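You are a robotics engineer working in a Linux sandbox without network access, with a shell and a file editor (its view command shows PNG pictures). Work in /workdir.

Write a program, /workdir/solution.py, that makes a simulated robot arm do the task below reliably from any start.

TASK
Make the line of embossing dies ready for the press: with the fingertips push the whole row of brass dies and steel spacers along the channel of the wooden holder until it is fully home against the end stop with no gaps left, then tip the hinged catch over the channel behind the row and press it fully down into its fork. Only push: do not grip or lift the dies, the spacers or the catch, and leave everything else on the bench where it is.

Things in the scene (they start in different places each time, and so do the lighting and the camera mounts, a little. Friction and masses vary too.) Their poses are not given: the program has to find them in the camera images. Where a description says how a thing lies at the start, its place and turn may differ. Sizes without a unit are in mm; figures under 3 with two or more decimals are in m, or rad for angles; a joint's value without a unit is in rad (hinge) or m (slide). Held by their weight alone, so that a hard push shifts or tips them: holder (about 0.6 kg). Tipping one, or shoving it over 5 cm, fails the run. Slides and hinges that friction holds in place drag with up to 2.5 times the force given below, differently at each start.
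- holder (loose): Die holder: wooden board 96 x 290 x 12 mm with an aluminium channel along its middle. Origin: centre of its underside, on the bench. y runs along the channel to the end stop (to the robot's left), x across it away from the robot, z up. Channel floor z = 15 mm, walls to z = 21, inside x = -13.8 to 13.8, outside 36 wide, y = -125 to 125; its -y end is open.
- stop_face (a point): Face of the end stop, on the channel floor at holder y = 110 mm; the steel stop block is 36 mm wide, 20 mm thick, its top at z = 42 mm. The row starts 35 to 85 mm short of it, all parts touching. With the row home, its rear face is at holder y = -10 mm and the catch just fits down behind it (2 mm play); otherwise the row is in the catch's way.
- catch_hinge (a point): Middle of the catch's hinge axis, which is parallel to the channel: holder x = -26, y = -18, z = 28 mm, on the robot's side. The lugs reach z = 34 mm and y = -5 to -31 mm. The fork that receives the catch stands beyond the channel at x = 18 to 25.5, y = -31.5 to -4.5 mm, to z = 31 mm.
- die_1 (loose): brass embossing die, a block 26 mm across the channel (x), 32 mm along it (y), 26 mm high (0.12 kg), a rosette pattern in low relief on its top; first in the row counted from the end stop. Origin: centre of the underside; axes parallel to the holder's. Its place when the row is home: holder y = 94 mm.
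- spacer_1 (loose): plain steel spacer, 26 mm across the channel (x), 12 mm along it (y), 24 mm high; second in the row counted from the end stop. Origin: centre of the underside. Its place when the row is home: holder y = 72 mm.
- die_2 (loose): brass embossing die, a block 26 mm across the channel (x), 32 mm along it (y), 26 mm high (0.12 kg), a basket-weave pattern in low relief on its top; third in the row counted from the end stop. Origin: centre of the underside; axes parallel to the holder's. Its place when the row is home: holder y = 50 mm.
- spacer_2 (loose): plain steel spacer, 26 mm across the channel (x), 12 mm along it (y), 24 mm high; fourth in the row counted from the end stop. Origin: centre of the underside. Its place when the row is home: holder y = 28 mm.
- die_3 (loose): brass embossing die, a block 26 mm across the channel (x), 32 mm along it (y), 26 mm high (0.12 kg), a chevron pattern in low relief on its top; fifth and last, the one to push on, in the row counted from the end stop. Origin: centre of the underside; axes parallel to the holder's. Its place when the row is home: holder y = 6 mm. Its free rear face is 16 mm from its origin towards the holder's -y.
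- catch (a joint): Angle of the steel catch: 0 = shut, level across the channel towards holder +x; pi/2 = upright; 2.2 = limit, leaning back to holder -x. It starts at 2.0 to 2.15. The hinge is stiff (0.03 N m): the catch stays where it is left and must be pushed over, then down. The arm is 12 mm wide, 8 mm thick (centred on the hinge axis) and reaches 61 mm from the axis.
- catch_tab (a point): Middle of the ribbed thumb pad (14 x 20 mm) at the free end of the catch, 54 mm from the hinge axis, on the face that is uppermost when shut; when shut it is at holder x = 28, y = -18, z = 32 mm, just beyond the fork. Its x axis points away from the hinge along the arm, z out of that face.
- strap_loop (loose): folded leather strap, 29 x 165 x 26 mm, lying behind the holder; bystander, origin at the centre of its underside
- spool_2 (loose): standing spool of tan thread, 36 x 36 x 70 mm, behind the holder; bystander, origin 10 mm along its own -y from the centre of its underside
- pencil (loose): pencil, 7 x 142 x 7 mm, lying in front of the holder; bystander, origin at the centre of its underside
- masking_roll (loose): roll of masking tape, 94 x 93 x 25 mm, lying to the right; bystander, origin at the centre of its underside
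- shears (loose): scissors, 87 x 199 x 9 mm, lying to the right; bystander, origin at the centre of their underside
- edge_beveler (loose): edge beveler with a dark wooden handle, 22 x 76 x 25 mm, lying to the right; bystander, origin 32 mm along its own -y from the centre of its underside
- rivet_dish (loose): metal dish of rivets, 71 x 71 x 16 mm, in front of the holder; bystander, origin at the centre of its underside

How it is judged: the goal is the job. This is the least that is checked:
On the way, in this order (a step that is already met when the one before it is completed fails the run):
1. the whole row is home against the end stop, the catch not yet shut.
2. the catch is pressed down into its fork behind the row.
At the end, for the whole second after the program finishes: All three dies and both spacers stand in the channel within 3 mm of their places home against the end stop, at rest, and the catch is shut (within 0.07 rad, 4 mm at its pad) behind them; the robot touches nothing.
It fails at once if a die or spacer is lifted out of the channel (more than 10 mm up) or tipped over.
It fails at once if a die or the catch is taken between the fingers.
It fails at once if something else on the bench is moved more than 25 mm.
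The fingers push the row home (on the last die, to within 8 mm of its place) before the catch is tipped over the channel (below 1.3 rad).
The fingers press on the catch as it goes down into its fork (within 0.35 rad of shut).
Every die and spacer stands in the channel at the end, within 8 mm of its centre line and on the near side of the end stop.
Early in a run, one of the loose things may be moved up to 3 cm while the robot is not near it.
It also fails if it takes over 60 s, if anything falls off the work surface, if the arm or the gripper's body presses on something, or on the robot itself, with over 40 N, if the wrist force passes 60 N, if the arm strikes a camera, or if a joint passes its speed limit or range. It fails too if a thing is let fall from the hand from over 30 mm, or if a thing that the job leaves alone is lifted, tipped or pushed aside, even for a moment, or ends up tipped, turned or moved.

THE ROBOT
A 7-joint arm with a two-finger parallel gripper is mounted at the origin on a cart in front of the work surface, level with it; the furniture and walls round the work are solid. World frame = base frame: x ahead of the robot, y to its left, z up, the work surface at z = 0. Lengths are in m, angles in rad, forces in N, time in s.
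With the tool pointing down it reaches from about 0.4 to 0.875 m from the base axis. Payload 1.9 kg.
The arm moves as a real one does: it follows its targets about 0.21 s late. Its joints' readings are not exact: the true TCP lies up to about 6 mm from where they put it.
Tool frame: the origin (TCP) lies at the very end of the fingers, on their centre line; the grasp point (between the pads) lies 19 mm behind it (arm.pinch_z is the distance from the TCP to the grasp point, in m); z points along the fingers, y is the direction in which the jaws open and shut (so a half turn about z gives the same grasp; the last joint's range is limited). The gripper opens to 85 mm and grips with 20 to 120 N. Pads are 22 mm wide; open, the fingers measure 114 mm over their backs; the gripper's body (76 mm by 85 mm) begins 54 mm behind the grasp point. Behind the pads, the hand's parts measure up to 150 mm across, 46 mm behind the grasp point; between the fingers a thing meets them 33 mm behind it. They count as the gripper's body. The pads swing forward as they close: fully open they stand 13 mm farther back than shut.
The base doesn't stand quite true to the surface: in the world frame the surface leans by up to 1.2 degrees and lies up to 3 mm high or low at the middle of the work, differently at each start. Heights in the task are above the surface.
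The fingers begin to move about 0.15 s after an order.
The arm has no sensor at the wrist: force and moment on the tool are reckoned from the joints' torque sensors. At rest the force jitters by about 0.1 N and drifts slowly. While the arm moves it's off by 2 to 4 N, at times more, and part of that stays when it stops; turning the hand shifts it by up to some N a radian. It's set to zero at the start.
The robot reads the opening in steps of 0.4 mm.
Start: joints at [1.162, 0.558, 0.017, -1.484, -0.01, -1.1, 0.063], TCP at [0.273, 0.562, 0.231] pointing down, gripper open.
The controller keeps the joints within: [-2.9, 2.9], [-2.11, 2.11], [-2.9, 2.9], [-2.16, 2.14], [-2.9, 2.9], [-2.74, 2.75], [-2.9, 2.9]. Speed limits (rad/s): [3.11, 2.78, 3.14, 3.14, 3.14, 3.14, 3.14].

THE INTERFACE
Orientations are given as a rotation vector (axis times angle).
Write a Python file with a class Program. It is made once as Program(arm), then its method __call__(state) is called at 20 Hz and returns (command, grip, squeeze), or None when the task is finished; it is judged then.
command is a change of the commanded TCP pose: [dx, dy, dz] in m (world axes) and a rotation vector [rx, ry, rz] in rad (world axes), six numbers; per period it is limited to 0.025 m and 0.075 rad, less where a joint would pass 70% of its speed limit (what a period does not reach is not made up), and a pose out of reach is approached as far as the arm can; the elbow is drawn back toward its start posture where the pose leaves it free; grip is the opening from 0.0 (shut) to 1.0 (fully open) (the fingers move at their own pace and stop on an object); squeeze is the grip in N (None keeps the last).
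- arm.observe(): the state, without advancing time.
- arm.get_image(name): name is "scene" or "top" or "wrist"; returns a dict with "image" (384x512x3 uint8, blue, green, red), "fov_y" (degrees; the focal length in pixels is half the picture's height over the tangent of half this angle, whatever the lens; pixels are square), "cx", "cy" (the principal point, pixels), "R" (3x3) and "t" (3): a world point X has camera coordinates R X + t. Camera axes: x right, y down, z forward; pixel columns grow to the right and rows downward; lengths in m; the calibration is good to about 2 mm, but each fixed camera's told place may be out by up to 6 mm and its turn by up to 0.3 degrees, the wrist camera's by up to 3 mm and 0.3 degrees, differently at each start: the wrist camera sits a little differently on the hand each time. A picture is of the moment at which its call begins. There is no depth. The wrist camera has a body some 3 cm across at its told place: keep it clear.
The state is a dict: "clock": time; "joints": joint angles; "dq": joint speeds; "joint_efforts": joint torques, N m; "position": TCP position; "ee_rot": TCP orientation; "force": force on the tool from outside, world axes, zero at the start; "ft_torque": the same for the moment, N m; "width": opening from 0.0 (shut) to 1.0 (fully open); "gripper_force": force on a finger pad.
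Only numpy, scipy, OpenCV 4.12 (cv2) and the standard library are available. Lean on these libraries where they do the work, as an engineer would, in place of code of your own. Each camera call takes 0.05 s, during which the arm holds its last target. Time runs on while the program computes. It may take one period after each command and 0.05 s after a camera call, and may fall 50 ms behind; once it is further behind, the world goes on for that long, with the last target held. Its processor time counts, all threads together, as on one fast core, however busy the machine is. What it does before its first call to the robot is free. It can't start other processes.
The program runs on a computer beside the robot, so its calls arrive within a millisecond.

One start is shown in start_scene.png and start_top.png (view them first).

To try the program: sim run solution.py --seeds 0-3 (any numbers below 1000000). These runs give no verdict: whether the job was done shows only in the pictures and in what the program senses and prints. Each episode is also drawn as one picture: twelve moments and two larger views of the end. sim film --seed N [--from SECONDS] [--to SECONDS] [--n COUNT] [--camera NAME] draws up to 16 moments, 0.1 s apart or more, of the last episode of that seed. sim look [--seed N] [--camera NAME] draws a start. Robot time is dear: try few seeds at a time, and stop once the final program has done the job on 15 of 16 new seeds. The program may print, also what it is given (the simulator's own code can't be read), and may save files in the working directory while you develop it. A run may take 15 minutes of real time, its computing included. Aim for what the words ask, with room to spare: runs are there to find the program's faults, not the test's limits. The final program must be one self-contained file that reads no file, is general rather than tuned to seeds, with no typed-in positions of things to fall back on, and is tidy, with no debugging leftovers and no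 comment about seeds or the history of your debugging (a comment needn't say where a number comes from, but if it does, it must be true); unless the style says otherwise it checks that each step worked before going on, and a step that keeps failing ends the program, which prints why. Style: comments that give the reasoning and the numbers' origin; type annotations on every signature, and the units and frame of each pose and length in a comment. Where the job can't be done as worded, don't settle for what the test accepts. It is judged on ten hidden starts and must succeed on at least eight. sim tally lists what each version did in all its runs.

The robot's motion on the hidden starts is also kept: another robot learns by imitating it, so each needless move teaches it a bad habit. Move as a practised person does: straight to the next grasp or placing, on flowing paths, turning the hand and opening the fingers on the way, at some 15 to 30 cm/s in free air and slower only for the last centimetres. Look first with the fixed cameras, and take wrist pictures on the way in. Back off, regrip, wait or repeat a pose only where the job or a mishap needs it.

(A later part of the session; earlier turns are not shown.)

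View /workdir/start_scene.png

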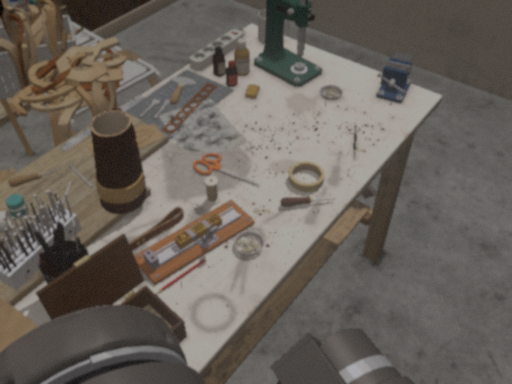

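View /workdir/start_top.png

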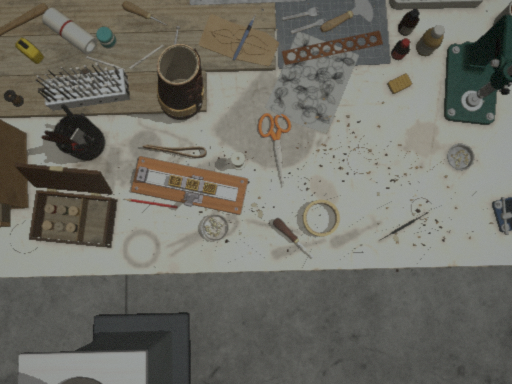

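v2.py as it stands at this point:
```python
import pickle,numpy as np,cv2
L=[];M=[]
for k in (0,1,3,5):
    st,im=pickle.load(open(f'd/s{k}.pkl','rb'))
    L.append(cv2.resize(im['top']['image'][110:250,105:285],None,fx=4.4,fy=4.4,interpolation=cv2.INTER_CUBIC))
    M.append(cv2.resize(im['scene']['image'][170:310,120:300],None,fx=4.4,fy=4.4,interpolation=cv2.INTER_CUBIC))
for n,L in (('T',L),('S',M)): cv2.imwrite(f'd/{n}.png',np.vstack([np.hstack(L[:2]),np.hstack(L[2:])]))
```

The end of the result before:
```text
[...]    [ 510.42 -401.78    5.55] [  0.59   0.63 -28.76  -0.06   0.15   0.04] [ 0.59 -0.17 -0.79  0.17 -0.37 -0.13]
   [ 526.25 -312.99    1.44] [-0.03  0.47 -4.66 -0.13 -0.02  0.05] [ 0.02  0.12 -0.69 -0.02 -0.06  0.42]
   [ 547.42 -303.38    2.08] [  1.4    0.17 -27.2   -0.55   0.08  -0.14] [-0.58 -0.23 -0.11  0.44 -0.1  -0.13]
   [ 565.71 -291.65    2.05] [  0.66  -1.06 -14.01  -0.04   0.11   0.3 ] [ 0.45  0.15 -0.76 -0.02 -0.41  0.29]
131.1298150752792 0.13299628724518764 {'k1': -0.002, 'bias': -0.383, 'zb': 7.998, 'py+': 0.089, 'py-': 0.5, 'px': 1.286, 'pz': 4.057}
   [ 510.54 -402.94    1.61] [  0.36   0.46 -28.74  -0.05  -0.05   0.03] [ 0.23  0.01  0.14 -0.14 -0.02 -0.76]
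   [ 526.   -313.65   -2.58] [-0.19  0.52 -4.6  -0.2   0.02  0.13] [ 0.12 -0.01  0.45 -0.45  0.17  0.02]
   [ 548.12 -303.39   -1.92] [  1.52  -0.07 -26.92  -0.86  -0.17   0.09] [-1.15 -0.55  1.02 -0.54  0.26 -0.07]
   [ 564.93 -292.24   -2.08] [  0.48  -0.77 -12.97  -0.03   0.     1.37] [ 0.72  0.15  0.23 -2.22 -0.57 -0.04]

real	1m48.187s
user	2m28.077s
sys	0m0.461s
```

```bash
cd /workdir; cat > solution.py <<'E'
"""Push a row of embossing dies home in its holder, then shut the catch behind it.

The top camera finds the holder. The wrist camera refines it on the way in and watches
the last die during the push; as it rides on the hand, the error of the joint readings
is nearly the same for it and for the fingers, and cancels. The fingers stay shut.

Lengths are in m, angles in rad, forces in N, times in s. "World" is the robot's base
frame. "Holder" is the holder's frame: y along the channel to the end stop, x across it
away from the robot, z up from the bench.
"""
from dataclasses import dataclass
from typing import Any, Callable, Generator, Optional

import cv2
import numpy as np
from scipy.interpolate import BSpline
from scipy.spatial.transform import Rotation

Action = tuple[np.ndarray, float, float]
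Steps = Generator[Action, None, None]

# Holder frame, m, from the task's description.
BOARD_TOP = 0.012
WALL_TOP = 0.021
DIE_TOP = 0.041
HOME = -0.010  # y of the row's rear face when it is home
HINGE = np.array([-0.026, -0.018, 0.028])
CATCH_HALF_THICKNESS = 0.004
PAD_TOP = 0.032  # z of the thumb pad when the catch is shut

# Holder frame, m, measured in wrist pictures. The board's edges are rounded and dark,
# so its colour ends about 1 mm inside its nominal size, and half way down a side face.
BOARD_HALF_SIZE = (0.047, 0.1437)
BOARD_SIDE_Z = 0.006
CHANNEL_HALF_WIDTH = 0.0178
PLATE_HALF_LENGTH = 0.0229  # the steel plate under the hinge, centred on it in y
PLATE_OUTER_X = -0.041
PLATE_TOP = 0.0145

# The shut fingertips, m: half their size along the channel and across it.
TIP_HALF_WIDTH = 0.011
TIP_HALF_THICKNESS = 0.0073
# Outline of the shut hand in the wrist picture, with a margin for the mount; pixels.
HAND_COLUMNS = (0, 155, 196, 206, 218, 262, 274, 284, 325, 511)
HAND_ROWS = (333, 264, 266, 232, 222, 222, 232, 266, 264, 350)

PERIOD = 0.05
MAX_STEP = 0.024  # m per period, just under the controller's limit
MAX_TURN = 0.05  # rad per period
ACCELERATION = 0.6  # m/s^2
AIR_SPEED = 0.28  # m/s
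PUSH_SPEED = 0.06
SWING_SPEED = 0.11
TOUCH_SPEED = 0.02
SQUEEZE = 20.0

# Holder frame, m. The tips run 9 mm over the walls and cover the die's upper 11 mm.
PUSH_Z = 0.030
# The hand's links would pass the open catch at some 7 mm; leaning away doubles that.
PUSH_LEAN = np.radians(8.0)
LANDING_GAP = 0.012  # behind the die; covers the camera mount's 3 mm with room
SEATING = 0.001  # pushed beyond home, so that every gap is closed
HOME_TOLERANCE = 0.0007  # a third of the catch's play
PRESS_FORCE = 7.0  # above the stiff hinge (1.5 N) plus the force reading's error (4 N)
JAM_FORCE = 22.0  # more than any step needs, well short of the 40 N limit


class StepFailed(Exception):
    """A step did not work; the message says why."""


@dataclass
class Pose:
    """The holder's frame in the world: origin in m, and rotation."""

    origin: np.ndarray
    rotation: Rotation

    def to_world(self, points: np.ndarray) -> np.ndarray:
        return self.rotation.apply(points) + self.origin

    def to_holder(self, points: np.ndarray) -> np.ndarray:
        return self.rotation.apply(points - self.origin, inverse=True)

    def hand(self, lean: float) -> Rotation:
        """World orientation of the tool: down, its top leaning by `lean` to holder +x.

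        The camera's side (tool x) faces the end stop, so it looks down on the row.
        """
        down = Rotation.from_matrix([[0, 1, 0], [1, 0, 0], [0, 0, -1]])
        return self.rotation * Rotation.from_euler("y", lean) * down


class View:
    """One calibrated picture."""

    def __init__(self, shot: dict[str, Any], from_wrist: bool) -> None:
        self.image = shot["image"].astype(np.float32)
        self.from_wrist = from_wrist
        self.R, self.t = np.asarray(shot["R"]), np.asarray(shot["t"])
        self.focal = self.image.shape[0] / 2 / np.tan(np.radians(shot["fov_y"]) / 2)
        self.centre = np.array([shot["cx"], shot["cy"]])
        self.position = -self.R.T @ self.t  # world, m
        # The pale bench fills much of every picture: it gives the colour of the light.
        sparse = self.image[::8, ::8].reshape(-1, 3)
        bright = sparse[sparse[:, 0] >= np.percentile(sparse[:, 0], 75)]
        self.image *= bright.mean() / bright.mean(axis=0)

    def project(self, points: np.ndarray) -> np.ndarray:
        """Pixels of world points (m)."""
        local = points @ self.R.T + self.t
        return self.focal * local[..., :2] / local[..., 2:] + self.centre

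    def shows(self, pixels: np.ndarray) -> np.ndarray:
        """Which pixels are inside the picture and not covered by the hand."""
        height, width = self.image.shape[:2]
        u, v = pixels[..., 0], pixels[..., 1]
        bottom = np.interp(u, HAND_COLUMNS, HAND_ROWS) if self.from_wrist else height - 1
        return (u >= 0) & (u <= width - 1) & (v >= 0) & (v <= bottom)

    def colours(self, pixels: np.ndarray) -> np.ndarray:
        """Blue, green and red at a two-dimensional array of pixels."""
        return cv2.remap(self.image, pixels.astype(np.float32), None, cv2.INTER_LINEAR)


def log_ratio(colours: np.ndarray, upper: int = 2, lower: int = 0) -> np.ndarray:
    """Log ratio of two colour channels, red to blue by default; shadows hardly alter it.

    Red to blue is near 0.8 on wood and brass, near 0 on steel, aluminium and the bench.
    """
    return np.log((colours[..., upper] + 8) / (colours[..., lower] + 8))


def level_grid(xs: np.ndarray, ys: np.ndarray, z: float) -> np.ndarray:
    """Points (rows: y, columns: x) of a level grid; m, in the frame of the arguments."""
    x, y = np.meshgrid(xs, ys)
    return np.dstack([x, y, np.full_like(x, z)])


def search_board(view: View, low: np.ndarray, high: np.ndarray, yaws: np.ndarray) -> Optional[Pose]:
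    """Match the board's wooden frame, centred between `low` and `high` (world x, y; m)."""
    cell, half_cells = 0.004, 42
    margin = cell * half_cells
    xs, ys = (np.arange(a - margin, b + margin, cell) for a, b in zip(low, high))
    pixels = view.project(level_grid(xs, ys, BOARD_TOP))
    colours = view.colours(pixels)
    wood = (log_ratio(colours, 2, 1) > 0.22) & (log_ratio(colours, 1, 0) > 0.2)
    shown = view.shows(pixels)
    evidence = (np.where(wood, 1, -1) * shown).astype(np.float32)

    ticks = np.arange(-half_cells, half_cells + 1) * cell
    x, y = np.meshgrid(ticks, ticks)
    best_score, best = 0.0, None
    for yaw in yaws:
        across = np.abs(x * np.cos(yaw) + y * np.sin(yaw))
        along = np.abs(y * np.cos(yaw) - x * np.sin(yaw))
        outside = np.maximum(across - BOARD_HALF_SIZE[0], along - BOARD_HALF_SIZE[1])
        frame = (outside < 0) & ((across > CHANNEL_HALF_WIDTH) | (along > 0.127))
        template = np.where(frame, 1, -1) * (outside < 0.016)
        scores = cv2.matchTemplate(evidence, template.astype(np.float32), cv2.TM_CCORR)
        _, score, _, (column, row) = cv2.minMaxLoc(scores / np.abs(template).sum())
        if score > best_score:
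            origin = np.array([xs[column] + margin, ys[row] + margin, 0.0])
            best_score, best = score, Pose(origin, Rotation.from_euler("z", yaw))
    # A bare bench scores about 0.1, a board wholly in view about 0.8.
    return best if best_score > 0.4 else None


def wood_outline(camera: np.ndarray) -> tuple[np.ndarray, np.ndarray]:
    """Points where the wood ends as seen from `camera`, and the directions out of it.

    All in the holder frame, m. A step shows its foot to a camera beyond it, else its top.
    """
    half_x, half_y = BOARD_HALF_SIZE
    rows = []
    for s in (-1, 1):
        z = BOARD_SIDE_Z if s * camera[0] > half_x else BOARD_TOP
        rows += [(s * half_x, y, z, s, 0) for y in np.linspace(-0.135, 0.135, 46)]
        z = BOARD_SIDE_Z if s * camera[1] > half_y else BOARD_TOP
        rows += [(x, s * half_y, z, 0, s) for x in np.linspace(-0.042, 0.042, 22)]
        z = BOARD_TOP if s * camera[0] > CHANNEL_HALF_WIDTH else WALL_TOP
        clear_of_hinge = np.r_[-0.12:-0.048:0.006, 0.015:0.105:0.006]
        rows += [(s * CHANNEL_HALF_WIDTH, y, z, -s, 0) for y in clear_of_hinge]
        z = BOARD_TOP if s * (camera[1] - HINGE[1]) > PLATE_HALF_LENGTH else PLATE_TOP
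        y = HINGE[1] + s * PLATE_HALF_LENGTH
        rows += [(x, y, z, 0, -s) for x in np.linspace(PLATE_OUTER_X + 0.002, -0.023, 17)]
    table = np.array(rows)
    return table[:, :3], np.c_[table[:, 3:], np.zeros(len(table))]


def find_edges(
    view: View, points: np.ndarray, outward: np.ndarray, reach: float
) -> tuple[np.ndarray, np.ndarray, np.ndarray]:
    """Look up to `reach` pixels along `outward` from each point for the colour's end.

    Points (m) and directions are in the world frame. Returns the edges' pixels, the
    search directions in the picture, and which edges were found.
    """
    start = view.project(points)
    tangent = view.project(points + 1e-3 * np.cross(outward, [0, 0, 1])) - start
    normal = np.c_[tangent[:, 1], -tangent[:, 0]] / np.linalg.norm(tangent, axis=1)[:, None]
    ahead = view.project(points + 1e-3 * outward) - start
    normal *= np.sign((normal * ahead).sum(axis=1))[:, None]

    pitch, side = 0.5, 5  # pixels between samples; samples each side of an edge
    offsets = np.arange(-reach - side * pitch, reach + side * pitch + 0.01, pitch)
    colours = view.colours(start[:, None] + offsets[None, :, None] * normal[:, None])
    windows = np.lib.stride_tricks.sliding_window_view(log_ratio(colours), 2 * side + 1, axis=1)
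    drops = windows[..., :side].mean(axis=2) - windows[..., -side:].mean(axis=2)
    index, best = np.arange(len(points))[:, None], drops.argmax(axis=1)[:, None]

    # Red minus blue mixes linearly in a pixel, so the area under it places the edge.
    warm = (colours[..., 2] - colours[..., 0])[index, best + np.arange(2 * side + 1)]
    contrast = warm[:, 0] - warm[:, -1]
    share = (warm - warm[:, -1:]) / np.maximum(contrast, 1.0)[:, None]
    shift = (share.sum(axis=1) - 0.5 - side) * pitch
    edges = start + (offsets[best[:, 0] + side] + shift)[:, None] * normal
    found = (drops.max(axis=1) > 0.25) & (contrast > 10) & (np.abs(shift) < 1.5)
    return edges, normal, found


class HolderTracker:
    """Kalman filter for the holder's pose, fed with its outline in wrist pictures.

    The errors are ordered x, y, z (m), then turns about the world's x, y, z (rad).
    """

    FIRST_SPREAD = np.array([0.008, 0.008, 0.005, 0.01, 0.01, 0.03])
    # Between pictures the error of the joint readings changes a little.
    DRIFT = np.array([0.001, 0.001, 0.0005, 0.001, 0.001, 0.004])

    def __init__(self, pose: Pose) -> None:
        self.pose = pose
        self.covariance: Optional[np.ndarray] = None  # until a wrist picture has fitted

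    def update(self, view: View) -> bool:
        """Fit the picture; search anew at first sight or if the holder has been moved."""
        if self.covariance is not None:
            if self.fit(view, self.pose, self.covariance + np.diag(self.DRIFT**2), (5, 2)):
                return True
        centre = self.pose.origin[:2]
        yaws = self.pose.rotation.as_rotvec()[2] + np.radians(np.arange(-12, 13, 2))
        guess = search_board(view, centre - 0.05, centre + 0.05, yaws)
        return guess is not None and self.fit(view, guess, np.diag(self.FIRST_SPREAD**2), (10, 4, 2))

    def fit(self, view: View, prior: Pose, covariance: np.ndarray, reaches: tuple[int, ...]) -> bool:
        """Robust Gauss-Newton fit with ever shorter edge searches (pixels); kept if good."""
        prior_information = np.linalg.inv(covariance)
        pose, change = prior, np.zeros(6)
        model, outward = wood_outline(prior.to_holder(view.position))
        for reach in reaches:
            points = pose.to_world(model)
            shown = view.shows(view.project(points))
            edges, normal, found = find_edges(view, points, pose.rotation.apply(outward), reach)
            found &= shown & view.shows(edges + 2 * normal)
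            for _ in range(4):
                points = pose.to_world(model)
                pixels = view.project(points)
                misses = ((edges - pixels) * normal).sum(axis=1)
                depth = points @ view.R[2] + view.t[2]
                slope = np.c_[view.focal * normal, -((pixels - view.centre) * normal).sum(axis=1)]
                slope = slope / depth[:, None] @ view.R  # pixels per m of world motion
                jacobian = np.c_[slope, np.cross(points - pose.origin, slope)]
                weighted = jacobian.T * (found / (1 + (4 * misses / reach) ** 2))
                information = weighted @ jacobian + prior_information
                change += np.linalg.solve(information, weighted @ misses - prior_information @ change)
                pose = Pose(prior.origin + change[:3], Rotation.from_rotvec(change[3:]) * prior.rotation)
        good = found & (np.abs(misses) < 1.0)
        # Only the edges that run across the channel fix the holder's place along it.
        if good.sum() < max(30, 0.5 * shown.sum()) or good[outward[:, 1] != 0].sum() < 8:
            return False
        self.pose, self.covariance = pose, np.linalg.inv(information)
        return True


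def find_row_rear(view: View, pose: Pose, least: float) -> Optional[float]:
    """Holder y (m) of the last die's rear face, looked for from holder y = `least` on."""
    pitch = 0.0005
    ys = np.arange(least, HOME + 0.04, pitch)
    strip = level_grid(np.linspace(-0.006, 0.006, 7), ys, DIE_TOP)
    pixels = view.project(pose.to_world(strip.reshape(-1, 3))).reshape(len(ys), -1, 2)
    brass = log_ratio(view.colours(pixels).mean(axis=1)) > 0.33
    # A die is 32 mm long; the wood beyond the channel's end is only 20 mm.
    length = round(0.025 / pitch)
    starts = np.flatnonzero(np.convolve(brass, np.ones(length), "valid") == length)
    if len(starts) == 0 or starts[0] == 0:
        return None
    points = level_grid(np.linspace(-0.009, 0.009, 13), ys[starts[:1]], DIE_TOP)[0]
    outward = pose.rotation.apply(np.tile([0.0, -1.0, 0.0], (len(points), 1)))
    edges, normal, found = find_edges(view, pose.to_world(points), outward, 2)
    if found.sum() < 5:
        return None
    start = view.project(pose.to_world(points))
    per_mm = ((view.project(pose.to_world(points + [0, 0.001, 0])) - start) * normal).sum(axis=1)
    shifts = 0.001 * ((edges - start) * normal).sum(axis=1) / per_mm
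    return float(points[0, 1] + np.median(shifts[found]))


def catch_looks_shut(view: View, pose: Pose) -> bool:
    """Whether the grey thumb pad hides the wood beyond the fork."""
    patch = level_grid(np.linspace(0.028, 0.032, 5), HINGE[1] + np.linspace(-0.006, 0.006, 7), PAD_TOP)
    pixels = view.project(pose.to_world(patch.reshape(-1, 3)))[None]
    return bool(view.shows(pixels).all() and np.median(log_ratio(view.colours(pixels))) < 0.25)


def tip_on_catch(angle: float, radius: float, y: float) -> list[float]:
    """TCP (holder frame, m) with the tips' leading edge on the catch, `radius` from its axis."""
    x = radius * np.cos(angle) - CATCH_HALF_THICKNESS * np.sin(angle) - TIP_HALF_THICKNESS
    z = radius * np.sin(angle) + CATCH_HALF_THICKNESS * np.cos(angle)
    return [HINGE[0] + x, y, HINGE[2] + z]


def spline_weights(count: int) -> np.ndarray:
    """Weights of `count` control points at 300 places along a clamped cubic B-spline."""
    knots = np.r_[0, 0, 0, np.linspace(0, 1, count - 2), 1, 1, 1]
    return BSpline(knots, np.eye(count), 3)(np.linspace(0, 1, 300))


def passing_times(path: np.ndarray, limits: np.ndarray) -> np.ndarray:
    """Times along a path (m) from rest, within its speed limits (m/s) and ACCELERATION."""
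    lengths = np.linalg.norm(np.diff(path, axis=0), axis=1)
    gain = 2 * ACCELERATION * np.r_[0, np.cumsum(lengths)]
    squares = np.r_[0, limits[1:] ** 2]
    speeding_up = np.minimum.accumulate(squares - gain) + gain
    slowing_down = np.minimum.accumulate((squares + gain)[::-1])[::-1] - gain
    speeds = np.sqrt(np.maximum(np.minimum(speeding_up, slowing_down), 0))
    return np.r_[0, np.cumsum(2 * lengths / (speeds[1:] + speeds[:-1]))]


class Program:
    """The job as one generator that yields an action each period."""

    def __init__(self, arm: Any) -> None:
        self.arm = arm
        self.state = arm.observe()
        # The commanded TCP pose: world, m.
        self.target = np.array(self.state["position"], dtype=float)
        self.attitude = Rotation.from_rotvec(self.state["ee_rot"])
        self.holder: HolderTracker
        self.rear: float  # holder y of the row's rear face, m
        self.last_look = -np.inf
        self.steps = self.run()

    def __call__(self, state: dict[str, Any]) -> Optional[Action]:
        self.state = state
        try:
            return next(self.steps, None)
        except StepFailed as failure:
            print(f"Stopped: {failure}")
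            return None

    def run(self) -> Steps:
        self.survey()
        yield from self.approach()
        yield from self.push_row()
        yield from self.shut_catch()
        print("Done: the row is home and the catch is shut.")

    # Sensing

    def now(self) -> float:
        return self.arm.observe()["clock"]

    def tip(self) -> np.ndarray:
        """The TCP as the joints put it; holder frame, m."""
        return self.holder.pose.to_holder(np.asarray(self.state["position"]))

    def look(self) -> Optional[View]:
        """Take a wrist picture and track the holder in it; None if it does not fit."""
        self.state = self.arm.observe()
        self.last_look = self.state["clock"]
        view = View(self.arm.get_image("wrist"), from_wrist=True)
        return view if self.holder.update(view) else None

    def survey(self) -> None:
        """Find the holder and the row from above, anywhere in the arm's reach."""
        for _ in range(3):
            view = View(self.arm.get_image("top"), from_wrist=False)
            yaws = np.radians(np.arange(-60, 61, 4))
            pose = search_board(view, np.array([0.35, -0.75]), np.array([0.85, 0.75]), yaws)
            rear = None if pose is None else find_row_rear(view, pose, -0.13)
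            if rear is not None:
                self.holder, self.rear = HolderTracker(pose), rear
                return
        raise StepFailed("the top camera does not show the holder with its row of dies")

    # Motion

    def move(self, position: np.ndarray, attitude: Rotation) -> Action:
        """The action that takes the commanded pose towards a world pose (m), fingers shut."""
        if np.linalg.norm(self.state["force"]) > JAM_FORCE:
            raise StepFailed("the hand met more force than the job needs")
        step = position - self.target
        step *= MAX_STEP / max(np.linalg.norm(step), MAX_STEP)
        turn = (attitude * self.attitude.inv()).as_rotvec()
        turn *= MAX_TURN / max(np.linalg.norm(turn), MAX_TURN)
        self.target = self.target + step
        self.attitude = Rotation.from_rotvec(turn) * self.attitude
        return np.r_[step, turn], 0.0, SQUEEZE

    def glide(
        self,
        route: Callable[[], np.ndarray],
        speeds: list[float],
        lean: float,
        turn_share: float,
        watch: Optional[Callable[[], None]] = None,
    ) -> Steps:
        """Follow a spline from the commanded pose along the control points of `route`.

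        `route` gives holder-frame points (m) and is asked anew each period, so what
        `watch` sees on the way bends the path. `speeds` (m/s) go with the points. The hand
        turns to `lean` (rad) within the first `turn_share` of the time.
        """
        start, start_attitude = self.target, self.attitude
        points = self.holder.pose.to_world(route())
        weights = spline_weights(len(points) + 1)
        times = passing_times(weights @ np.vstack([start, points]), weights @ np.r_[speeds[0], speeds])
        goal = self.holder.pose.hand(lean)
        begun, elapsed = self.now(), 0.0
        while elapsed < times[-1]:
            if watch is not None:
                watch()
            # New estimates are eased in over a few periods.
            points += 0.3 * (self.holder.pose.to_world(route()) - points)
            goal = Rotation.from_rotvec(0.3 * (self.holder.pose.hand(lean) * goal.inv()).as_rotvec()) * goal
            elapsed = self.now() + PERIOD - begun
            path = weights @ np.vstack([start, points])
            position = np.array([np.interp(elapsed, times, axis) for axis in path.T])
            turned = np.sin(np.pi / 2 * min(elapsed / (turn_share * times[-1]), 1.0)) ** 2
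            turn = Rotation.from_rotvec(turned * (goal * start_attitude.inv()).as_rotvec())
            yield self.move(position, turn * start_attitude)

    def settle(self, duration: float) -> Steps:
        """Hold the target for up to `duration`, until the lagging arm is within 1 mm of it."""
        end = self.now() + duration
        while self.state["clock"] < end and np.linalg.norm(self.state["position"] - self.target) > 0.001:
            yield self.move(self.target, self.attitude)

    # The job

    def approach(self) -> Steps:
        """Fly along the row, hook down behind it and come out moving towards it."""
        start = self.target
        height = start[2]  # kept until the holder: it clears the tall things on the way
        row_seen = False

        def route() -> np.ndarray:
            y = self.rear - TIP_HALF_WIDTH - LANDING_GAP
            over_stop = np.array([0.0, 0.12, height])
            midway = (self.holder.pose.to_holder(start) + over_stop) / 2
            return np.array([
                midway, over_stop, [0, y + 0.03, height - 0.03], [0, y - 0.008, 0.11],
                [0, y - 0.005, 0.05], [0, y - 0.003, PUSH_Z], [0, y + 0.004, PUSH_Z],
            ])

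        def watch() -> None:
            nonlocal row_seen
            tip = self.tip()
            if tip[2] < 0.09 and not row_seen:
                raise StepFailed("the wrist camera did not find the holder and its row")
            # Most of the board comes into the picture as the tips reach its near end.
            if tip[1] > 0.13 or tip[2] < 0.06 or self.state["clock"] - self.last_look < 0.3:
                return
            view = self.look()
            if view is not None:
                behind = np.array([0.0, self.rear - 0.012, DIE_TOP])
                if view.shows(view.project(self.holder.pose.to_world(behind))):
                    rear = find_row_rear(view, self.holder.pose, -0.14)
                    if rear is not None:
                        self.rear, row_seen = rear, True

        speeds = [AIR_SPEED, AIR_SPEED, AIR_SPEED, 0.2, 0.1, PUSH_SPEED, PUSH_SPEED]
        yield from self.glide(route, speeds, PUSH_LEAN, 0.7, watch)

    def gap_to_home(self) -> Optional[float]:
        """How far the row is short of home (m), from a new picture; None if unseen."""
        view = self.look()
        rear = None if view is None else find_row_rear(view, self.holder.pose, self.tip()[1])
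        return None if rear is None else HOME - rear

    def push_to(self, goal: float, watch: bool) -> Steps:
        """Push along the channel to holder y = `goal` (TCP, m), slowing towards the end.

        With `watch`, pictures of the moving row correct the goal: once the tips touch
        the die, they have just as far to go as it has.
        """
        y = self.holder.pose.to_holder(self.target)[1]
        before = self.now() - PERIOD
        while y < goal:
            if watch and self.state["clock"] - self.last_look >= 0.3:
                gap = self.gap_to_home()
                if gap is not None and HOME - gap > self.rear + 0.003:
                    goal = self.tip()[1] + gap + SEATING
            now = self.now()
            speed = np.clip(4.0 * (goal - y), TOUCH_SPEED, PUSH_SPEED)
            y, before = min(y + speed * (now - before), goal), now
            yield self.move(self.holder.pose.to_world(np.array([0.0, y, PUSH_Z])), self.attitude)

    def push_row(self) -> Steps:
        """Push until a picture shows the row home.

        The holder slides at a few N more than the row does, which is within the force
        reading's error; so the push is ended by sight, against the hinge plate.
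        """
        yield from self.push_to(HOME - TIP_HALF_WIDTH, watch=True)
        for _ in range(5):
            yield from self.settle(0.3)
            gap = self.gap_to_home()
            if gap is not None:
                if gap < HOME_TOLERANCE:
                    return
                commanded = self.holder.pose.to_holder(self.target)[1]
                yield from self.push_to(commanded + min(gap, 0.005), watch=False)
        yield from self.withdraw()
        raise StepFailed("the row was not seen to go home, so the catch is left open")

    def shut_catch(self) -> Steps:
        """Loop over the catch, sweep it round its hinge and press it into the fork."""
        # The tips touch the die now: 2 mm back they pass it, and still cover the catch.
        y = self.tip()[1] - 0.002
        # The open catch's end is at x = -48 to -63 mm, z = 77 to 85 mm; upright, z = 89 mm.
        # The tips pass 15 mm over it, come down behind it and overlap it by some 12 mm.
        loop = [[0, y - 0.004, PUSH_Z + 0.003], [0, y - 0.004, 0.07], [-0.018, y, 0.108],
                [-0.074, y, 0.108], [-0.085, y, 0.078], [-0.076, y, 0.063], [-0.058, y, 0.072]]
        # Sliding outwards along the catch, they arrive on its pad and clear of the dies.
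        sweep = [tip_on_catch(np.radians(degrees), radius, y)
                 for degrees, radius in ((90, 0.050), (65, 0.051), (42, 0.053), (22, 0.057), (8, 0.060))]
        speeds = [0.1, 0.2, 0.2, 0.2, 0.15] + [SWING_SPEED] * 5 + [0.07, TOUCH_SPEED]
        yield from self.glide(lambda: np.array(loop + sweep), speeds, 0.0, 0.45)

        for _ in range(2):
            pressed_z = yield from self.press(sweep[-1][0], y)
            yield from self.withdraw()
            view = self.look()
            # 6 mm covers the camera mount and the fit; a catch held up by a die is far higher.
            if view is not None and abs(pressed_z - PAD_TOP) < 0.006 and catch_looks_shut(view, self.holder.pose):
                return
            raise StepFailed("the catch did not go down into its fork")

    def press(self, x: float, y: float) -> Generator[Action, None, float]:
        """Go down at holder `x`, `y` (m) until the catch bears; returns the TCP's holder z."""
        z = self.holder.pose.to_holder(self.target)[2]
        while self.state["force"][2] < PRESS_FORCE and z > PAD_TOP - 0.012:
            z -= TOUCH_SPEED * PERIOD
            yield self.move(self.holder.pose.to_world(np.array([x, y, z])), self.attitude)
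        return float(self.tip()[2])

    def withdraw(self) -> Steps:
        """Lift the tips clear and a little back, to where the camera sees the catch."""
        start = self.holder.pose.to_holder(self.target)
        route = start + np.array([[0, 0, 0.025], [0, -0.008, 0.05], [0, -0.02, 0.07]])
        yield from self.glide(lambda: route, [0.2, 0.2, 0.0], 0.0, 1.0)
        yield from self.settle(0.25)
E
cat > off.py <<'E'
import pickle,glob,time,numpy as np,solution as S
np.set_printoptions(precision=2,suppress=True,linewidth=150)
import cv2;cv2.setNumThreads(1)
def top(i):
    t=time.process_time();v=S.View(i,False);p=S.search_board(v,np.array([.35,-.75]),np.array([.85,.75]),np.radians(np.arange(-60,61,4)))
    if p is None: print('none');return
    print('top',p.origin*1e3,np.degrees(p.rotation.as_rotvec()[2]),S.find_row_rear(v,p,-.13),round(time.process_time()-t,3));return p
for k in range(8): top(pickle.load(open(f'd/s{k}.pkl','rb'))[1]['top'])
for f in sorted(glob.glob('d/p_*')):
    log,ims,h=pickle.load(open(f,'rb'));T=S.HolderTracker(top(ims[0][2]));top(ims[5][2])
    for n,s,i in ims:
        if n!='wrist':continue
        tip=T.pose.to_holder(s['position'])
        if tip[1]>.2 or s['clock']>5.5: continue
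        t=time.process_time();v=S.View(i,True);ok=T.update(v);r=S.find_row_rear(v,T.pose,-.14)
        print(tip*1e3,ok,T.pose.origin*1e3,T.pose.rotation.as_euler('xyz',degrees=True),r and round(r*1e3,2),round(time.process_time()-t,3))
E
python off.py
```

```text
top [ 554. -294.    0.] -28.0 -0.06479292528459403 0.095
top [ 566. -294.    0.] -12.000000000000002 -0.07442530738352741 0.098
top [ 518. -394.    0.] -28.0 -0.05409276154030072 0.093
top [ 526. -302.    0.] -4.0 -0.0742757566142753 0.101
top [ 518. -286.    0.] -20.0 -0.06685226975518108 0.095
top [ 602. -230.    0.] -20.0 -0.08116046814499846 0.088
top [ 550. -342.    0.] -28.0 -0.07866865070673826 0.114
top [ 562. -286.    0.] -24.000000000000004 -0.05488506080259889 0.089
top [ 518. -394.    0.] -28.0 -0.05409276154030072 0.084
top [ 518. -394.    0.] -28.0 -0.054022538441332604 0.087
[-219.09  192.14  236.27] False [ 518. -394.    0.] [  0.   0. -28.] None 0.029
[-164.1   125.08  237.27] True [ 509.23 -401.8     6.29] [  0.12   0.79 -28.94] -6.0 0.039
[-113.88   75.13  228.41] True [ 508.97 -401.68    7.2 ] [  0.1    0.98 -28.96] -49.49 0.012
[-68.53  20.38 223.31] True [ 509.42 -402.34    6.6 ] [  0.06   0.97 -28.88] -50.44 0.011
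[-28.16 -40.21 205.92] True [ 509.76 -402.51    6.32] [  0.23   1.03 -28.76] -50.27 0.01
[-10.16 -74.84 170.18] True [ 510.   -402.64    6.01] [  0.27   0.98 -28.74] -50.04 0.012
[  1.86 -89.54 128.9 ] True [ 510.23 -402.81    5.65] [  0.29   0.92 -28.73] -49.81 0.011
[  2.39 -93.88  94.29] True [ 510.37 -402.76    5.25] [  0.33   0.86 -28.72] -49.84 0.009
[  1.45 -95.1   70.51] True [ 510.43 -402.8     5.01] [  0.33   0.81 -28.72] -49.74 0.011
top [ 526. -302.    0.] -4.0 -0.0742757566142753 0.087
top [ 526. -302.    0.] -4.0 -0.0739537270244656 0.085
[-77.25 145.06 237.02] False [ 526. -302.    0.] [ 0.  0. -4.] None 0.025
[-53.54  76.06 235.56] True [ 525.84 -313.89    1.91] [-0.11  0.23 -4.76] -31.59 0.036
[-34.85  23.09 227.76] True [ 525.91 -314.47    1.99] [-0.24  0.5  -4.73] -74.81 0.012
[-18.61 -39.22 205.2 ] True [ 526.02 -314.39    1.77] [-0.1   0.57 -4.69] -74.57 0.011
[ -9.13 -72.52 167.71] True [ 526.11 -314.27    1.66] [-0.06  0.64 -4.71] -74.79 0.01
[ -1.71 -86.87 127.69] True [ 526.2  -314.22    1.47] [-0.03  0.7  -4.72] -74.06 0.011
[ -0.79 -90.92  95.73] True [ 526.21 -314.09    1.21] [-0.03  0.74 -4.73] -73.96 0.011
[ -2.05 -91.38  73.05] True [ 526.18 -314.07    1.08] [-0.05  0.78 -4.73] -73.87 0.01
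top [ 554. -294.    0.] -28.0 -0.06479292528459403 0.092
top [ 554. -294.    0.] -28.0 -0.06490515953713463 0.08
[-205.06  149.88  236.13] False [ 554. -294.    0.] [  0.   0. -28.] -32.69 0.028
[-150.76   91.    237.01] True [ 545.83 -306.12    3.98] [  0.1    0.94 -27.35] -57.22 0.036
[-102.64   54.86  229.87] True [ 546.15 -306.29    3.83] [  0.25   1.25 -27.22] -58.78 0.009
[-61.28   4.91 224.72] True [ 546.37 -306.59    3.18] [  0.31   1.23 -27.14] -59.59 0.008
[-27.33 -47.98 203.72] True [ 546.42 -306.4     2.39] [  0.6    1.29 -27.03] -59.39 0.01
[ -9.65 -76.32 167.1 ] True [ 546.6  -306.22    1.64] [  0.68   1.2  -27.  ] -58.83 0.009
[  1.75 -88.   129.52] True [ 546.51 -305.93    1.12] [  0.74   1.09 -27.02] -58.84 0.01
[  0.77 -91.74  96.22] True [ 546.5  -305.87    0.97] [  0.75   0.99 -27.04] -58.83 0.01
[  0.72 -93.08  74.3 ] True [ 546.47 -305.75    0.97] [  0.75   0.93 -27.03] -59.05 0.01
top [ 566. -294.    0.] -12.000000000000002 -0.07442530738352741 0.089
top [ 566. -294.    0.] -12.000000000000002 -0.07433180032995348 0.082
[-111.91  129.91  237.08] True [ 564.9  -292.17    2.68] [  0.04   0.09 -14.43] None 0.037
[-78.14  61.68 232.76] True [ 565.   -292.1     3.12] [  0.11   0.14 -14.36] -30.51 0.01
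[-45.2    4.46 226.46] True [ 565.24 -292.76    2.74] [ -0.02   0.04 -14.38] -73.99 0.01
[-18.96 -55.45 204.75] True [ 565.63 -292.75    2.3 ] [  0.28  -0.07 -14.27] -74.39 0.01
[ -4.97 -85.95 167.04] True [ 565.89 -292.92    1.91] [  0.43  -0.25 -14.25] -73.51 0.01
[  4.63 -99.32 129.35] True [ 566.17 -292.81    1.68] [  0.54  -0.41 -14.27] -73.46 0.012
[   2.62 -102.63   96.03] True [ 566.18 -292.81    1.46] [  0.62  -0.56 -14.29] -73.45 0.012
[   1.6  -103.57   73.87] True [ 566.25 -292.72    1.27] [  0.68  -0.7  -14.29] -73.42 0.012
```

```bash
cd /workdir; python - <<'E'
s=open('solution.py').read()
def rep(a,b):
    global s
    assert s.count(a)==1,a
    s=s.replace(a,b)
rep('''def find_row_rear(view: View, pose: Pose, least: float) -> Optional[float]:
    """Holder y (m) of the last die's rear face, looked for from holder y = `least` on."""
    pitch = 0.0005
    ys = np.arange(least, HOME + 0.04, pitch)
''','''def find_row_rear(view: View, pose: Pose, tip_y: Optional[float] = None) -> Optional[float]:
    """Holder y (m) of the last die's rear face.

    Give `tip_y` (holder y of the TCP, m) when the fingers are down in the channel: the
    face is then seen against them. Otherwise they may hide it.
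    """
    pitch = 0.0005
    ys = np.arange(-0.14 if tip_y is None else tip_y - 0.012, HOME + 0.035, pitch)
''')
rep('''    # A die is 32 mm long; the wood beyond the channel's end is only 20 mm.
    length = round(0.025 / pitch)
    starts = np.flatnonzero(np.convolve(brass, np.ones(length), "valid") == length)
    if len(starts) == 0 or starts[0] == 0:
        return None
    points = level_grid(np.linspace(-0.009, 0.009, 13), ys[starts[:1]], DIE_TOP)[0]
''','''    bare = ~brass & (view.shows(pixels).all(axis=1) | (tip_y is not None))
    # Behind the face is more bare metal than a spacer (12 mm), ahead of it more
    # colour than the wood beyond the channel's end (20 mm).
    behind, ahead = round(0.014 / pitch), round(0.025 / pitch)
    face = next((i for i in range(behind, len(ys) - ahead)
                 if bare[i - behind:i].all() and brass[i:i + ahead].all()), None)
    if face is None:
        return None
    points = level_grid(np.linspace(-0.009, 0.009, 13), ys[[face]], DIE_TOP)[0]
''')
rep("find_row_rear(view, pose, -0.13)","find_row_rear(view, pose)")
rep('''            if view is not None:
                behind = np.array([0.0, self.rear - 0.012, DIE_TOP])
                if view.shows(view.project(self.holder.pose.to_world(behind))):
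                    rear = find_row_rear(view, self.holder.pose, -0.14)
                    if rear is not None:
                        self.rear, row_seen = rear, True
''','''            rear = None if view is None else find_row_rear(view, self.holder.pose)
            if rear is not None:
                self.rear, row_seen = rear, True
''')
rep("tip[1] > 0.13 or","tip[1] > 0.09 or")
rep("# Most of the board comes into the picture as the tips reach its near end.","# Most of the board is in the picture once the tips have passed the end stop.")
a=s.index("        loop = [[0, y - 0.004");b=s.index("    def press(")
s=s[:a]+'''        rise = [[0, y - 0.004, PUSH_Z + 0.003], [0, y - 0.004, 0.07]]
        loop = [[-0.018, y, 0.108], [-0.074, y, 0.108], [-0.085, y, 0.078], [-0.076, y, 0.063], [-0.058, y, 0.072]]
        # Sliding outwards along the catch, they arrive on its pad and clear of the dies.
        sweep = [tip_on_catch(np.radians(degrees), radius, y)
                 for degrees, radius in ((90, 0.050), (65, 0.051), (42, 0.053), (22, 0.057), (8, 0.060))]
        speeds = [0.1, 0.2, 0.2, 0.2, 0.15] + [SWING_SPEED] * 5 + [0.07, TOUCH_SPEED]
        # A second try starts from above, so it needs no rise.
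        for points in (rise + loop + sweep, loop + sweep):
            yield from self.glide(lambda: np.array(points), speeds[-len(points):], 0.0, 0.45)
            pressed_z = yield from self.press(sweep[-1][0], y)
            yield from self.withdraw()
            view = self.look()
            # 6 mm covers the camera mount and the fit; a catch held up by a die is far higher.
            if view is not None and abs(pressed_z - PAD_TOP) < 0.006 and catch_looks_shut(view, self.holder.pose):
                return
        raise StepFailed("the catch did not go down into its fork")

'''+s[b:]
open('solution.py','w').write(s)
E
sed -i 's/,p,-.13)/,p)/;s/,T.pose,-.14)/,T.pose)/' off.py; python off.py | cut -c1-120 | awk '{print $(NF-1)}' | tr '\n' ' '
cat > tail.py <<'E'

import pickle, os
_P=Program; _frr=find_row_rear
LOG={'t':[], 'im':[], 'rear':[]}
def find_row_rear(view,pose,tip_y=None):
    r=_frr(view,pose,tip_y); LOG['im'][-1]['rear']=r; return r
class _Arm:
    def __init__(s,a): s.a=a
    def observe(s): return s.a.observe()
    def get_image(s,n):
        st=s.a.observe();i=s.a.get_image(n);LOG['im'].append(dict(n=n,st=st,i=i));return i
class Program(_P):
    def __init__(s,arm): super().__init__(_Arm(arm))
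    def look(s):
        v=super().look();p=s.holder.pose;LOG['im'][-1].update(ok=v is not None,o=p.origin,r=p.rotation.as_rotvec(),tip=s.tip());return v
    def __call__(s,st):
        a=super().__call__(st)
        g=s.steps;ph=[]
        while g is not None and hasattr(g,'gi_code'): ph.append(g.gi_code.co_name);g=g.gi_yieldfrom
        if hasattr(s,'holder'):
            p=s.holder.pose;LOG['t'].append(dict(st=st,ph='.'.join(ph[1:]),tip=p.to_holder(st['position']),cmd=p.to_holder(s.target),f=p.rotation.inv().apply(st['force']),a=a))
        if a is None:
            s.arm.get_image('top')
            n='d/r_%d_%d.pkl'%(os.getpid(),int(LOG['im'][0]['i']['t'][0]*-1e5));pickle.dump(LOG,open(n,'wb'));print('LOG',n)
        return a
E
cat > go.sh <<'E'
cat solution.py tail.py > dev.py; sim run dev.py --seeds $1 | tee out_$1.txt
E
cat > show.py <<'E'
import pickle,sys,numpy as np,cv2
np.set_printoptions(precision=1,suppress=True,linewidth=170,sign=' ')
from scipy.spatial.transform import Rotation as Ro
L=pickle.load(open(sys.argv[1],'rb'))
for m in L['im']:
    if 'o' in m: print('IM %.2f'%m['st']['clock'],m['ok'],'tip',m['tip']*1e3,'o',m['o']*1e3,Ro.from_rotvec(m['r']).as_euler('xyz',degrees=True),'rear',m.get('rear') and round(m['rear']*1e3,2))
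if len(sys.argv)>2:
  for r in L['t']:
    if r['st']['clock']>float(sys.argv[2]): print('%.2f'%r['st']['clock'],r['ph'],r['cmd']*1e3,r['tip']*1e3,r['f'])
W=[m['i']['image'] for m in L['im'] if m['n']=='wrist'][-9:]
cv2.imwrite('d/W.png',np.vstack([np.hstack(W[i:i+3]) for i in (0,3,6)]))
E
bash go.sh 0; python show.py $(grep -o 'd/r_.*pkl' out_0.txt) 3.8
```

```text
-0.06479292528459403 -0.07442530738352741 -0.05409276154030072 -0.0742757566142753 -0.06685226975518108 -0.08116046814499846 -0.07866865070673826 -0.05488506080259889 -0.05409276154030072 -0.054022538441332604 None None None -50.44 -50.27 -50.04 -49.81 -49.84 -49.74 -0.0742757566142753 -0.0739537270244656 None None None -74.57 -74.79 -74.06 -73.96 -73.87 -0.06479292528459403 -0.06490515953713463 None None None -59.59 -59.39 -58.83 -58.84 -58.83 -59.05 -0.07442530738352741 -0.07433180032995348 None None -73.99 -74.39 -73.51 -73.46 -73.45 -73.42 seed 0: ran (9.7 s)
  peaks (forces smoothed over 0.04 s; joint_speed as a share of its limit): {'wrist_N': 25.71, 'joint_speed': 0.21}
  printed:
    Stopped: the hand met more force than the job needs
    LOG d/r_1258_42747.pkl
seed 0 drawn, picture: /workdir/pics/film_13_0.png
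1 run
IM 3.75 True tip [-29.4  91.1 213.5] o [ 510.3 -401.7    7.1] [  0.    0.1 -28.9] rear None
IM 4.10 True tip [ -5.8   0.6 197.5] o [ 510.4 -402.7    6.1] [ -0.1  -0.1 -28.7] rear None
IM 4.40 True tip [ -1.2 -60.3 155.4] o [ 510.6 -402.7    5.6] [  0.2  -0.  -28.7] rear -50.08
IM 4.75 True tip [  1.4 -80.3  91.1] o [ 510.8 -402.8    5.2] [  0.2  -0.1 -28.7] rear -49.71
IM 5.15 True tip [ -0.  -75.7  42.2] o [ 511.  -402.7    4.6] [  0.2  -0.1 -28.7] rear -49.7
IM 5.50 True tip [ -1.3 -62.8  30.2] o [ 511.  -402.6    4.3] [  0.1  -0.1 -28.7] rear -49.63
IM 5.85 True tip [ -0.4 -38.7  29.6] o [ 511.  -402.7    4.4] [  0.1  -0.1 -28.7] rear -28.69
IM 6.15 True tip [  0.1 -25.4  30.7] o [ 510.9 -402.7    4.5] [  0.1  -0.1 -28.7] rear -15.46
IM 6.50 True tip [  0.  -19.3  30.8] o [ 510.9 -402.7    4.5] [  0.   -0.1 -28.7] rear -9.37
3.85 approach.glide [  1.2  -4.7 194.7] [-18.1  66.4 209.9] [-0.9 -2.   0.7]
3.90 approach.glide [  1.1 -18.4 189.9] [-14.1  55.4 207.8] [-0.8  0.7 -0.9]
3.95 approach.glide [  0.8 -30.8 183.7] [-10.7  44.  205.8] [-1.3  0.5 -0.3]
4.00 approach.glide [  0.6 -41.7 176.1] [ -7.6  30.3 203.5] [-1.7  2.  -0.1]
4.05 approach.glide [  0.4 -51.2 167.5] [ -5.8  15.1 200.4] [-1.1  1.2 -1.1]
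4.10 approach.glide [  0.1 -64.6 148.9] [ -5.8   0.6 197.5] [-0.2 -0.9 -0.4]
4.20 approach.glide [  0.  -70.  138.2] [ -5.7 -26.1 186.4] [-0.8 -0.3  0.1]
4.25 approach.glide [  0.  -74.  128.1] [ -5.9 -36.3 180.4] [ 0.7  0.7  0.7]
4.30 approach.glide [  0.  -77.1 118.2] [ -4.7 -45.6 173.2] [-0.1  0.5 -2.4]
4.35 approach.glide [  0.  -79.3 108.7] [ -2.8 -53.8 164.3] [-0.5 -1.9 -2.6]
4.40 approach.glide [ -0.3 -80.5  91.7] [ -1.2 -60.3 155.4] [-0.9 -0.5 -1.6]
4.50 approach.glide [ -0.2 -80.3  83.6] [  1.9 -71.7 136.4] [ 0.2 -1.5 -0.6]
4.55 approach.glide [ -0.1 -80.   76.1] [  1.6 -75.3 127.5] [-1.2  0.  -0.6]
4.60 approach.glide [ -0.1 -79.6  69.2] [  1.6 -77.6 118.3] [-1.1 -0.3  0.1]
4.65 approach.glide [ -0.1 -79.1  62.9] [  1.8 -79.  108.9] [-0.7 -0.9 -1.3]
4.70 approach.glide [ -0.  -78.6  57.1] [  1.7 -79.9  99.6] [-0.9  0.5  1. ]
4.75 approach.glide [ -0.2 -77.6  47.4] [  1.4 -80.3  91.1] [ 0.1 -1.  -1.9]
4.85 approach.glide [ -0.1 -77.   42.9] [  0.7 -79.4  74.7] [-0.2 -0.8 -1.5]
4.90 approach.glide [ -0.1 -76.2  38.8] [  0.4 -78.8  68.2] [-1.5  0.3 -1.2]
4.95 approach.glide [ -0.1 -75.1  35.2] [  0.5 -78.3  62.4] [-1.   0.1 -1.9]
5.00 approach.glide [ -0.  -73.4  32.3] [  0.6 -77.8  56.7] [-1.6 -0.8 -1.5]
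5.05 approach.glide [ -0.  -70.9  30.4] [  0.5 -77.2  51.2] [ 0.1  0.3 -0.1]
5.10 approach.glide [ -0.  -68.8  30.1] [  0.3 -76.4  46.1] [-1.8 -0.6 -0.4]
5.15 push_row.push_to [ -0.  -62.8  30. ] [ -0.  -75.7  42.2] [-1.7 -1.4 -0.2]
5.25 push_row.push_to [ -0.  -59.8  30. ] [ -0.7 -74.1  35.7] [-0.6 -1.1 -0.9]
5.30 push_row.push_to [  0.  -56.8  30. ] [ -1.  -73.4  34. ] [-0.2  1.  -1.4]
5.35 push_row.push_to [ -0.  -53.8  30. ] [ -1.2 -72.4  32.9] [-1.3  0.1 -0.8]
5.40 push_row.push_to [ -0.  -50.8  30. ] [ -1.3 -70.   32. ] [-0.5 -0.3 -1.1]
5.45 push_row.push_to [  0.  -47.8  30. ] [ -1.3 -66.6  31. ] [-0.4 -1.1  0.1]
5.50 push_row.push_to [  0.  -41.8  30. ] [ -1.3 -62.8  30.2] [-0.4 -0.1 -1.6]
5.60 push_row.push_to [ -0.  -38.8  30. ] [ -1.4 -55.3  28.4] [-2.1  0.1  0.1]
5.65 push_row.push_to [ -0.  -35.8  30. ] [ -1.4 -52.1  28. ] [-1.4 -1.4 -0.3]
5.70 push_row.push_to [  0.  -32.8  30. ] [ -1.3 -48.9  28. ] [ 0.2 -1.7 -2.7]
5.75 push_row.push_to [  0.  -30.5  30. ] [ -1.1 -45.5  28.5] [-0.3 -0.  -0.4]
5.80 push_row.push_to [ -0.  -28.6  30. ] [ -0.8 -42.1  29.1] [-2.  -0.1 -1.9]
5.85 push_row.push_to [ -0.  -24.7  30. ] [ -0.4 -38.7  29.6] [-1.   0.9 -1.8]
5.95 push_row.push_to [  0.  -23.6  30. ] [  0.  -33.1  30.5] [ 0.4 -1.1 -1.9]
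6.00 push_row.push_to [  0.  -22.6  30. ] [  0.1 -31.   30.7] [-0.9  0.5 -1.5]
6.05 push_row.push_to [  0.  -21.6  30. ] [  0.1 -29.   30.8] [-1.8 -0.2 -1.5]
6.10 push_row.push_to [  0.  -20.6  30. ] [  0.1 -27.2  30.8] [-1.9  1.1 -2.9]
6.15 push_row.push_to [  0. -19.  30.] [  0.1 -25.4  30.7] [-0.7  0.8 -1.7]
6.25 push_row.settle [  0. -19.  30.] [  0.1 -22.7  30.7] [-0.2 -0.4 -2.1]
6.30 push_row.settle [  0. -19.  30.] [  0.1 -21.7  30.8] [-0.6  0.2 -2. ]
6.35 push_row.settle [  0. -19.  30.] [  0.1 -20.8  30.8] [-0.3  0.7 -1.5]
6.40 push_row.settle [  0. -19.  30.] [  0.  -20.1  30.8] [ 0.1  0.1 -1.1]
6.45 push_row.settle [  0. -19.  30.] [  0.  -19.5  30.9] [-0.4  0.1 -0.9]
6.50 shut_catch.glide [ -0.  -19.6  30.3] [  0.  -19.3  30.8] [-0.7 -1.4 -0.6]
6.60 shut_catch.glide [ -0.  -21.2  31.9] [  0.1 -18.7  30.9] [-0.7 -1.7 -0.7]
6.65 shut_catch.glide [ -0.1 -22.8  35.3] [  0.1 -18.4  30.9] [-1.  -1.3 -0.8]
6.70 shut_catch.glide [ -0.2 -24.   40.4] [  0.2 -18.   30.9] [-1.2 -0.4 -1.3]
6.75 shut_catch.glide [ -0.5 -24.7  46.7] [  0.2 -17.7  31.3] [-1.7 -0.7 -1.5]
6.80 shut_catch.glide [ -1.1 -24.9  53.8] [  0.3 -17.4  32.2] [-2.8 -1.4 -2.3]
6.85 shut_catch.glide [ -2.1 -24.8  61.7] [  0.3 -17.5  34.2] [-1.6  0.7 -2.9]
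6.90 shut_catch.glide [ -3.6 -24.5  70.1] [  0.3 -18.3  37.6] [-1.   0.5  1.5]
6.95 shut_catch.glide [ -6.2 -24.   79. ] [  0.2 -19.5  42.5] [-1.3 -1.2 -0.6]
7.00 shut_catch.glide [-10.2 -23.3  87.8] [ -0.2 -20.9  48.6] [-1.3 -0.4 -2.8]
7.05 shut_catch.glide [-16.1 -22.6  95.7] [ -1.  -21.9  55.8] [-1.1 -0.7 -0.7]
7.10 shut_catch.glide [-24.1 -22.  101.6] [ -2.4 -22.4  63.7] [-1.8  0.5 -0.4]
7.15 shut_catch.glide [-33.5 -21.6 105. ] [ -4.3 -22.3  72. ] [-0.2 -1.5  0.3]
7.20 shut_catch.glide [-43.4 -21.4 106.5] [ -6.8 -21.9  80.2] [-0.5  2.5 -1.3]
7.25 shut_catch.glide [-53.3 -21.3 106.3] [-10.7 -20.9  87.8] [ 1.2 -0.6 -2.8]
7.30 shut_catch.glide [-62.9 -21.3 104.4] [-16.4 -20.4  94.5] [ 1.5 -1.9 -1.2]
7.35 shut_catch.glide [-71.4 -21.3 100.2] [-23.6 -20.7 100. ] [ 0.2 -0.2 -0.1]
7.40 shut_catch.glide [-77.6 -21.3  93.6] [-31.8 -21.2 103.9] [ 0.4 -0.6  0. ]
7.45 shut_catch.glide [-80.9 -21.3  85.9] [-40.5 -21.6 106.1] [ 1.2 -0.8 -1.9]
7.50 shut_catch.glide [-81.7 -21.3  78.2] [-49.2 -21.8 106.4] [-0.6  2.   1.4]
7.55 shut_catch.glide [-80.  -21.3  71.5] [-57.3 -21.9 104.8] [-1.8  1.4 -0.2]
7.60 shut_catch.glide [-75.6 -21.3  67.3] [-64.2 -21.8 101.3] [ 0.2  1.1 -0.7]
7.65 shut_catch.glide [-69.9 -21.3  67.1] [-69.4 -21.6  96.3] [-0.5  0.2 -0.1]
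7.70 shut_catch.glide [-64.6 -21.3  68.7] [-72.4 -21.3  91.4] [-1.5  1.  -1.2]
7.75 shut_catch.glide [-59.5 -21.3  70.7] [-73.1 -21.   87.1] [-0.8  0.8 -1.1]
7.80 shut_catch.glide [-54.3 -21.3  72.7] [-72.1 -20.9  82.9] [ 0.4  0.3  0. ]
7.85 shut_catch.glide [-49.1 -21.3  74.3] [-72.9 -20.6  77.9] [ 0.2  0.8 -0.2]
7.90 shut_catch.glide [-43.8 -21.3  75.7] [-72.1 -20.6  73.9] [-1.9  1.3 -1.3]
7.95 shut_catch.glide [-38.3 -21.3  76.5] [-67.8 -21.4  72.4] [-10.2  -0.2  10.8]
8.00 shut_catch.glide [-32.9 -21.3  76.9] [-62.8 -22.   72.6] [-4.   0.4  1.9]
8.05 shut_catch.glide [-27.4 -21.3  76.7] [-56.9 -22.9  73.6] [-1.   1.8 -0.5]
8.10 shut_catch.glide [-21.9 -21.3  76. ] [-51.7 -23.7  75.1] [-2.8  1.8  1.6]
8.15 shut_catch.glide [-16.5 -21.3  74.9] [-46.1 -23.8  76.4] [-4.2 -1.1  6. ]
8.20 shut_catch.glide [-11.3 -21.3  73.2] [-40.3 -23.3  77.4] [-5.4 -0.8 10.6]
8.25 shut_catch.glide [ -6.3 -21.3  71. ] [-34.6 -23.2  77.9] [-5.7 -2.5 11.3]
8.30 shut_catch.glide [ -1.6 -21.3  68.4] [-28.9 -23.   78. ] [-6.7 -0.9 15.5]
8.35  [ -1.6 -21.3  68.4] [-23.4 -22.9  77.8] [-6.7 -1.7 21.7]
```

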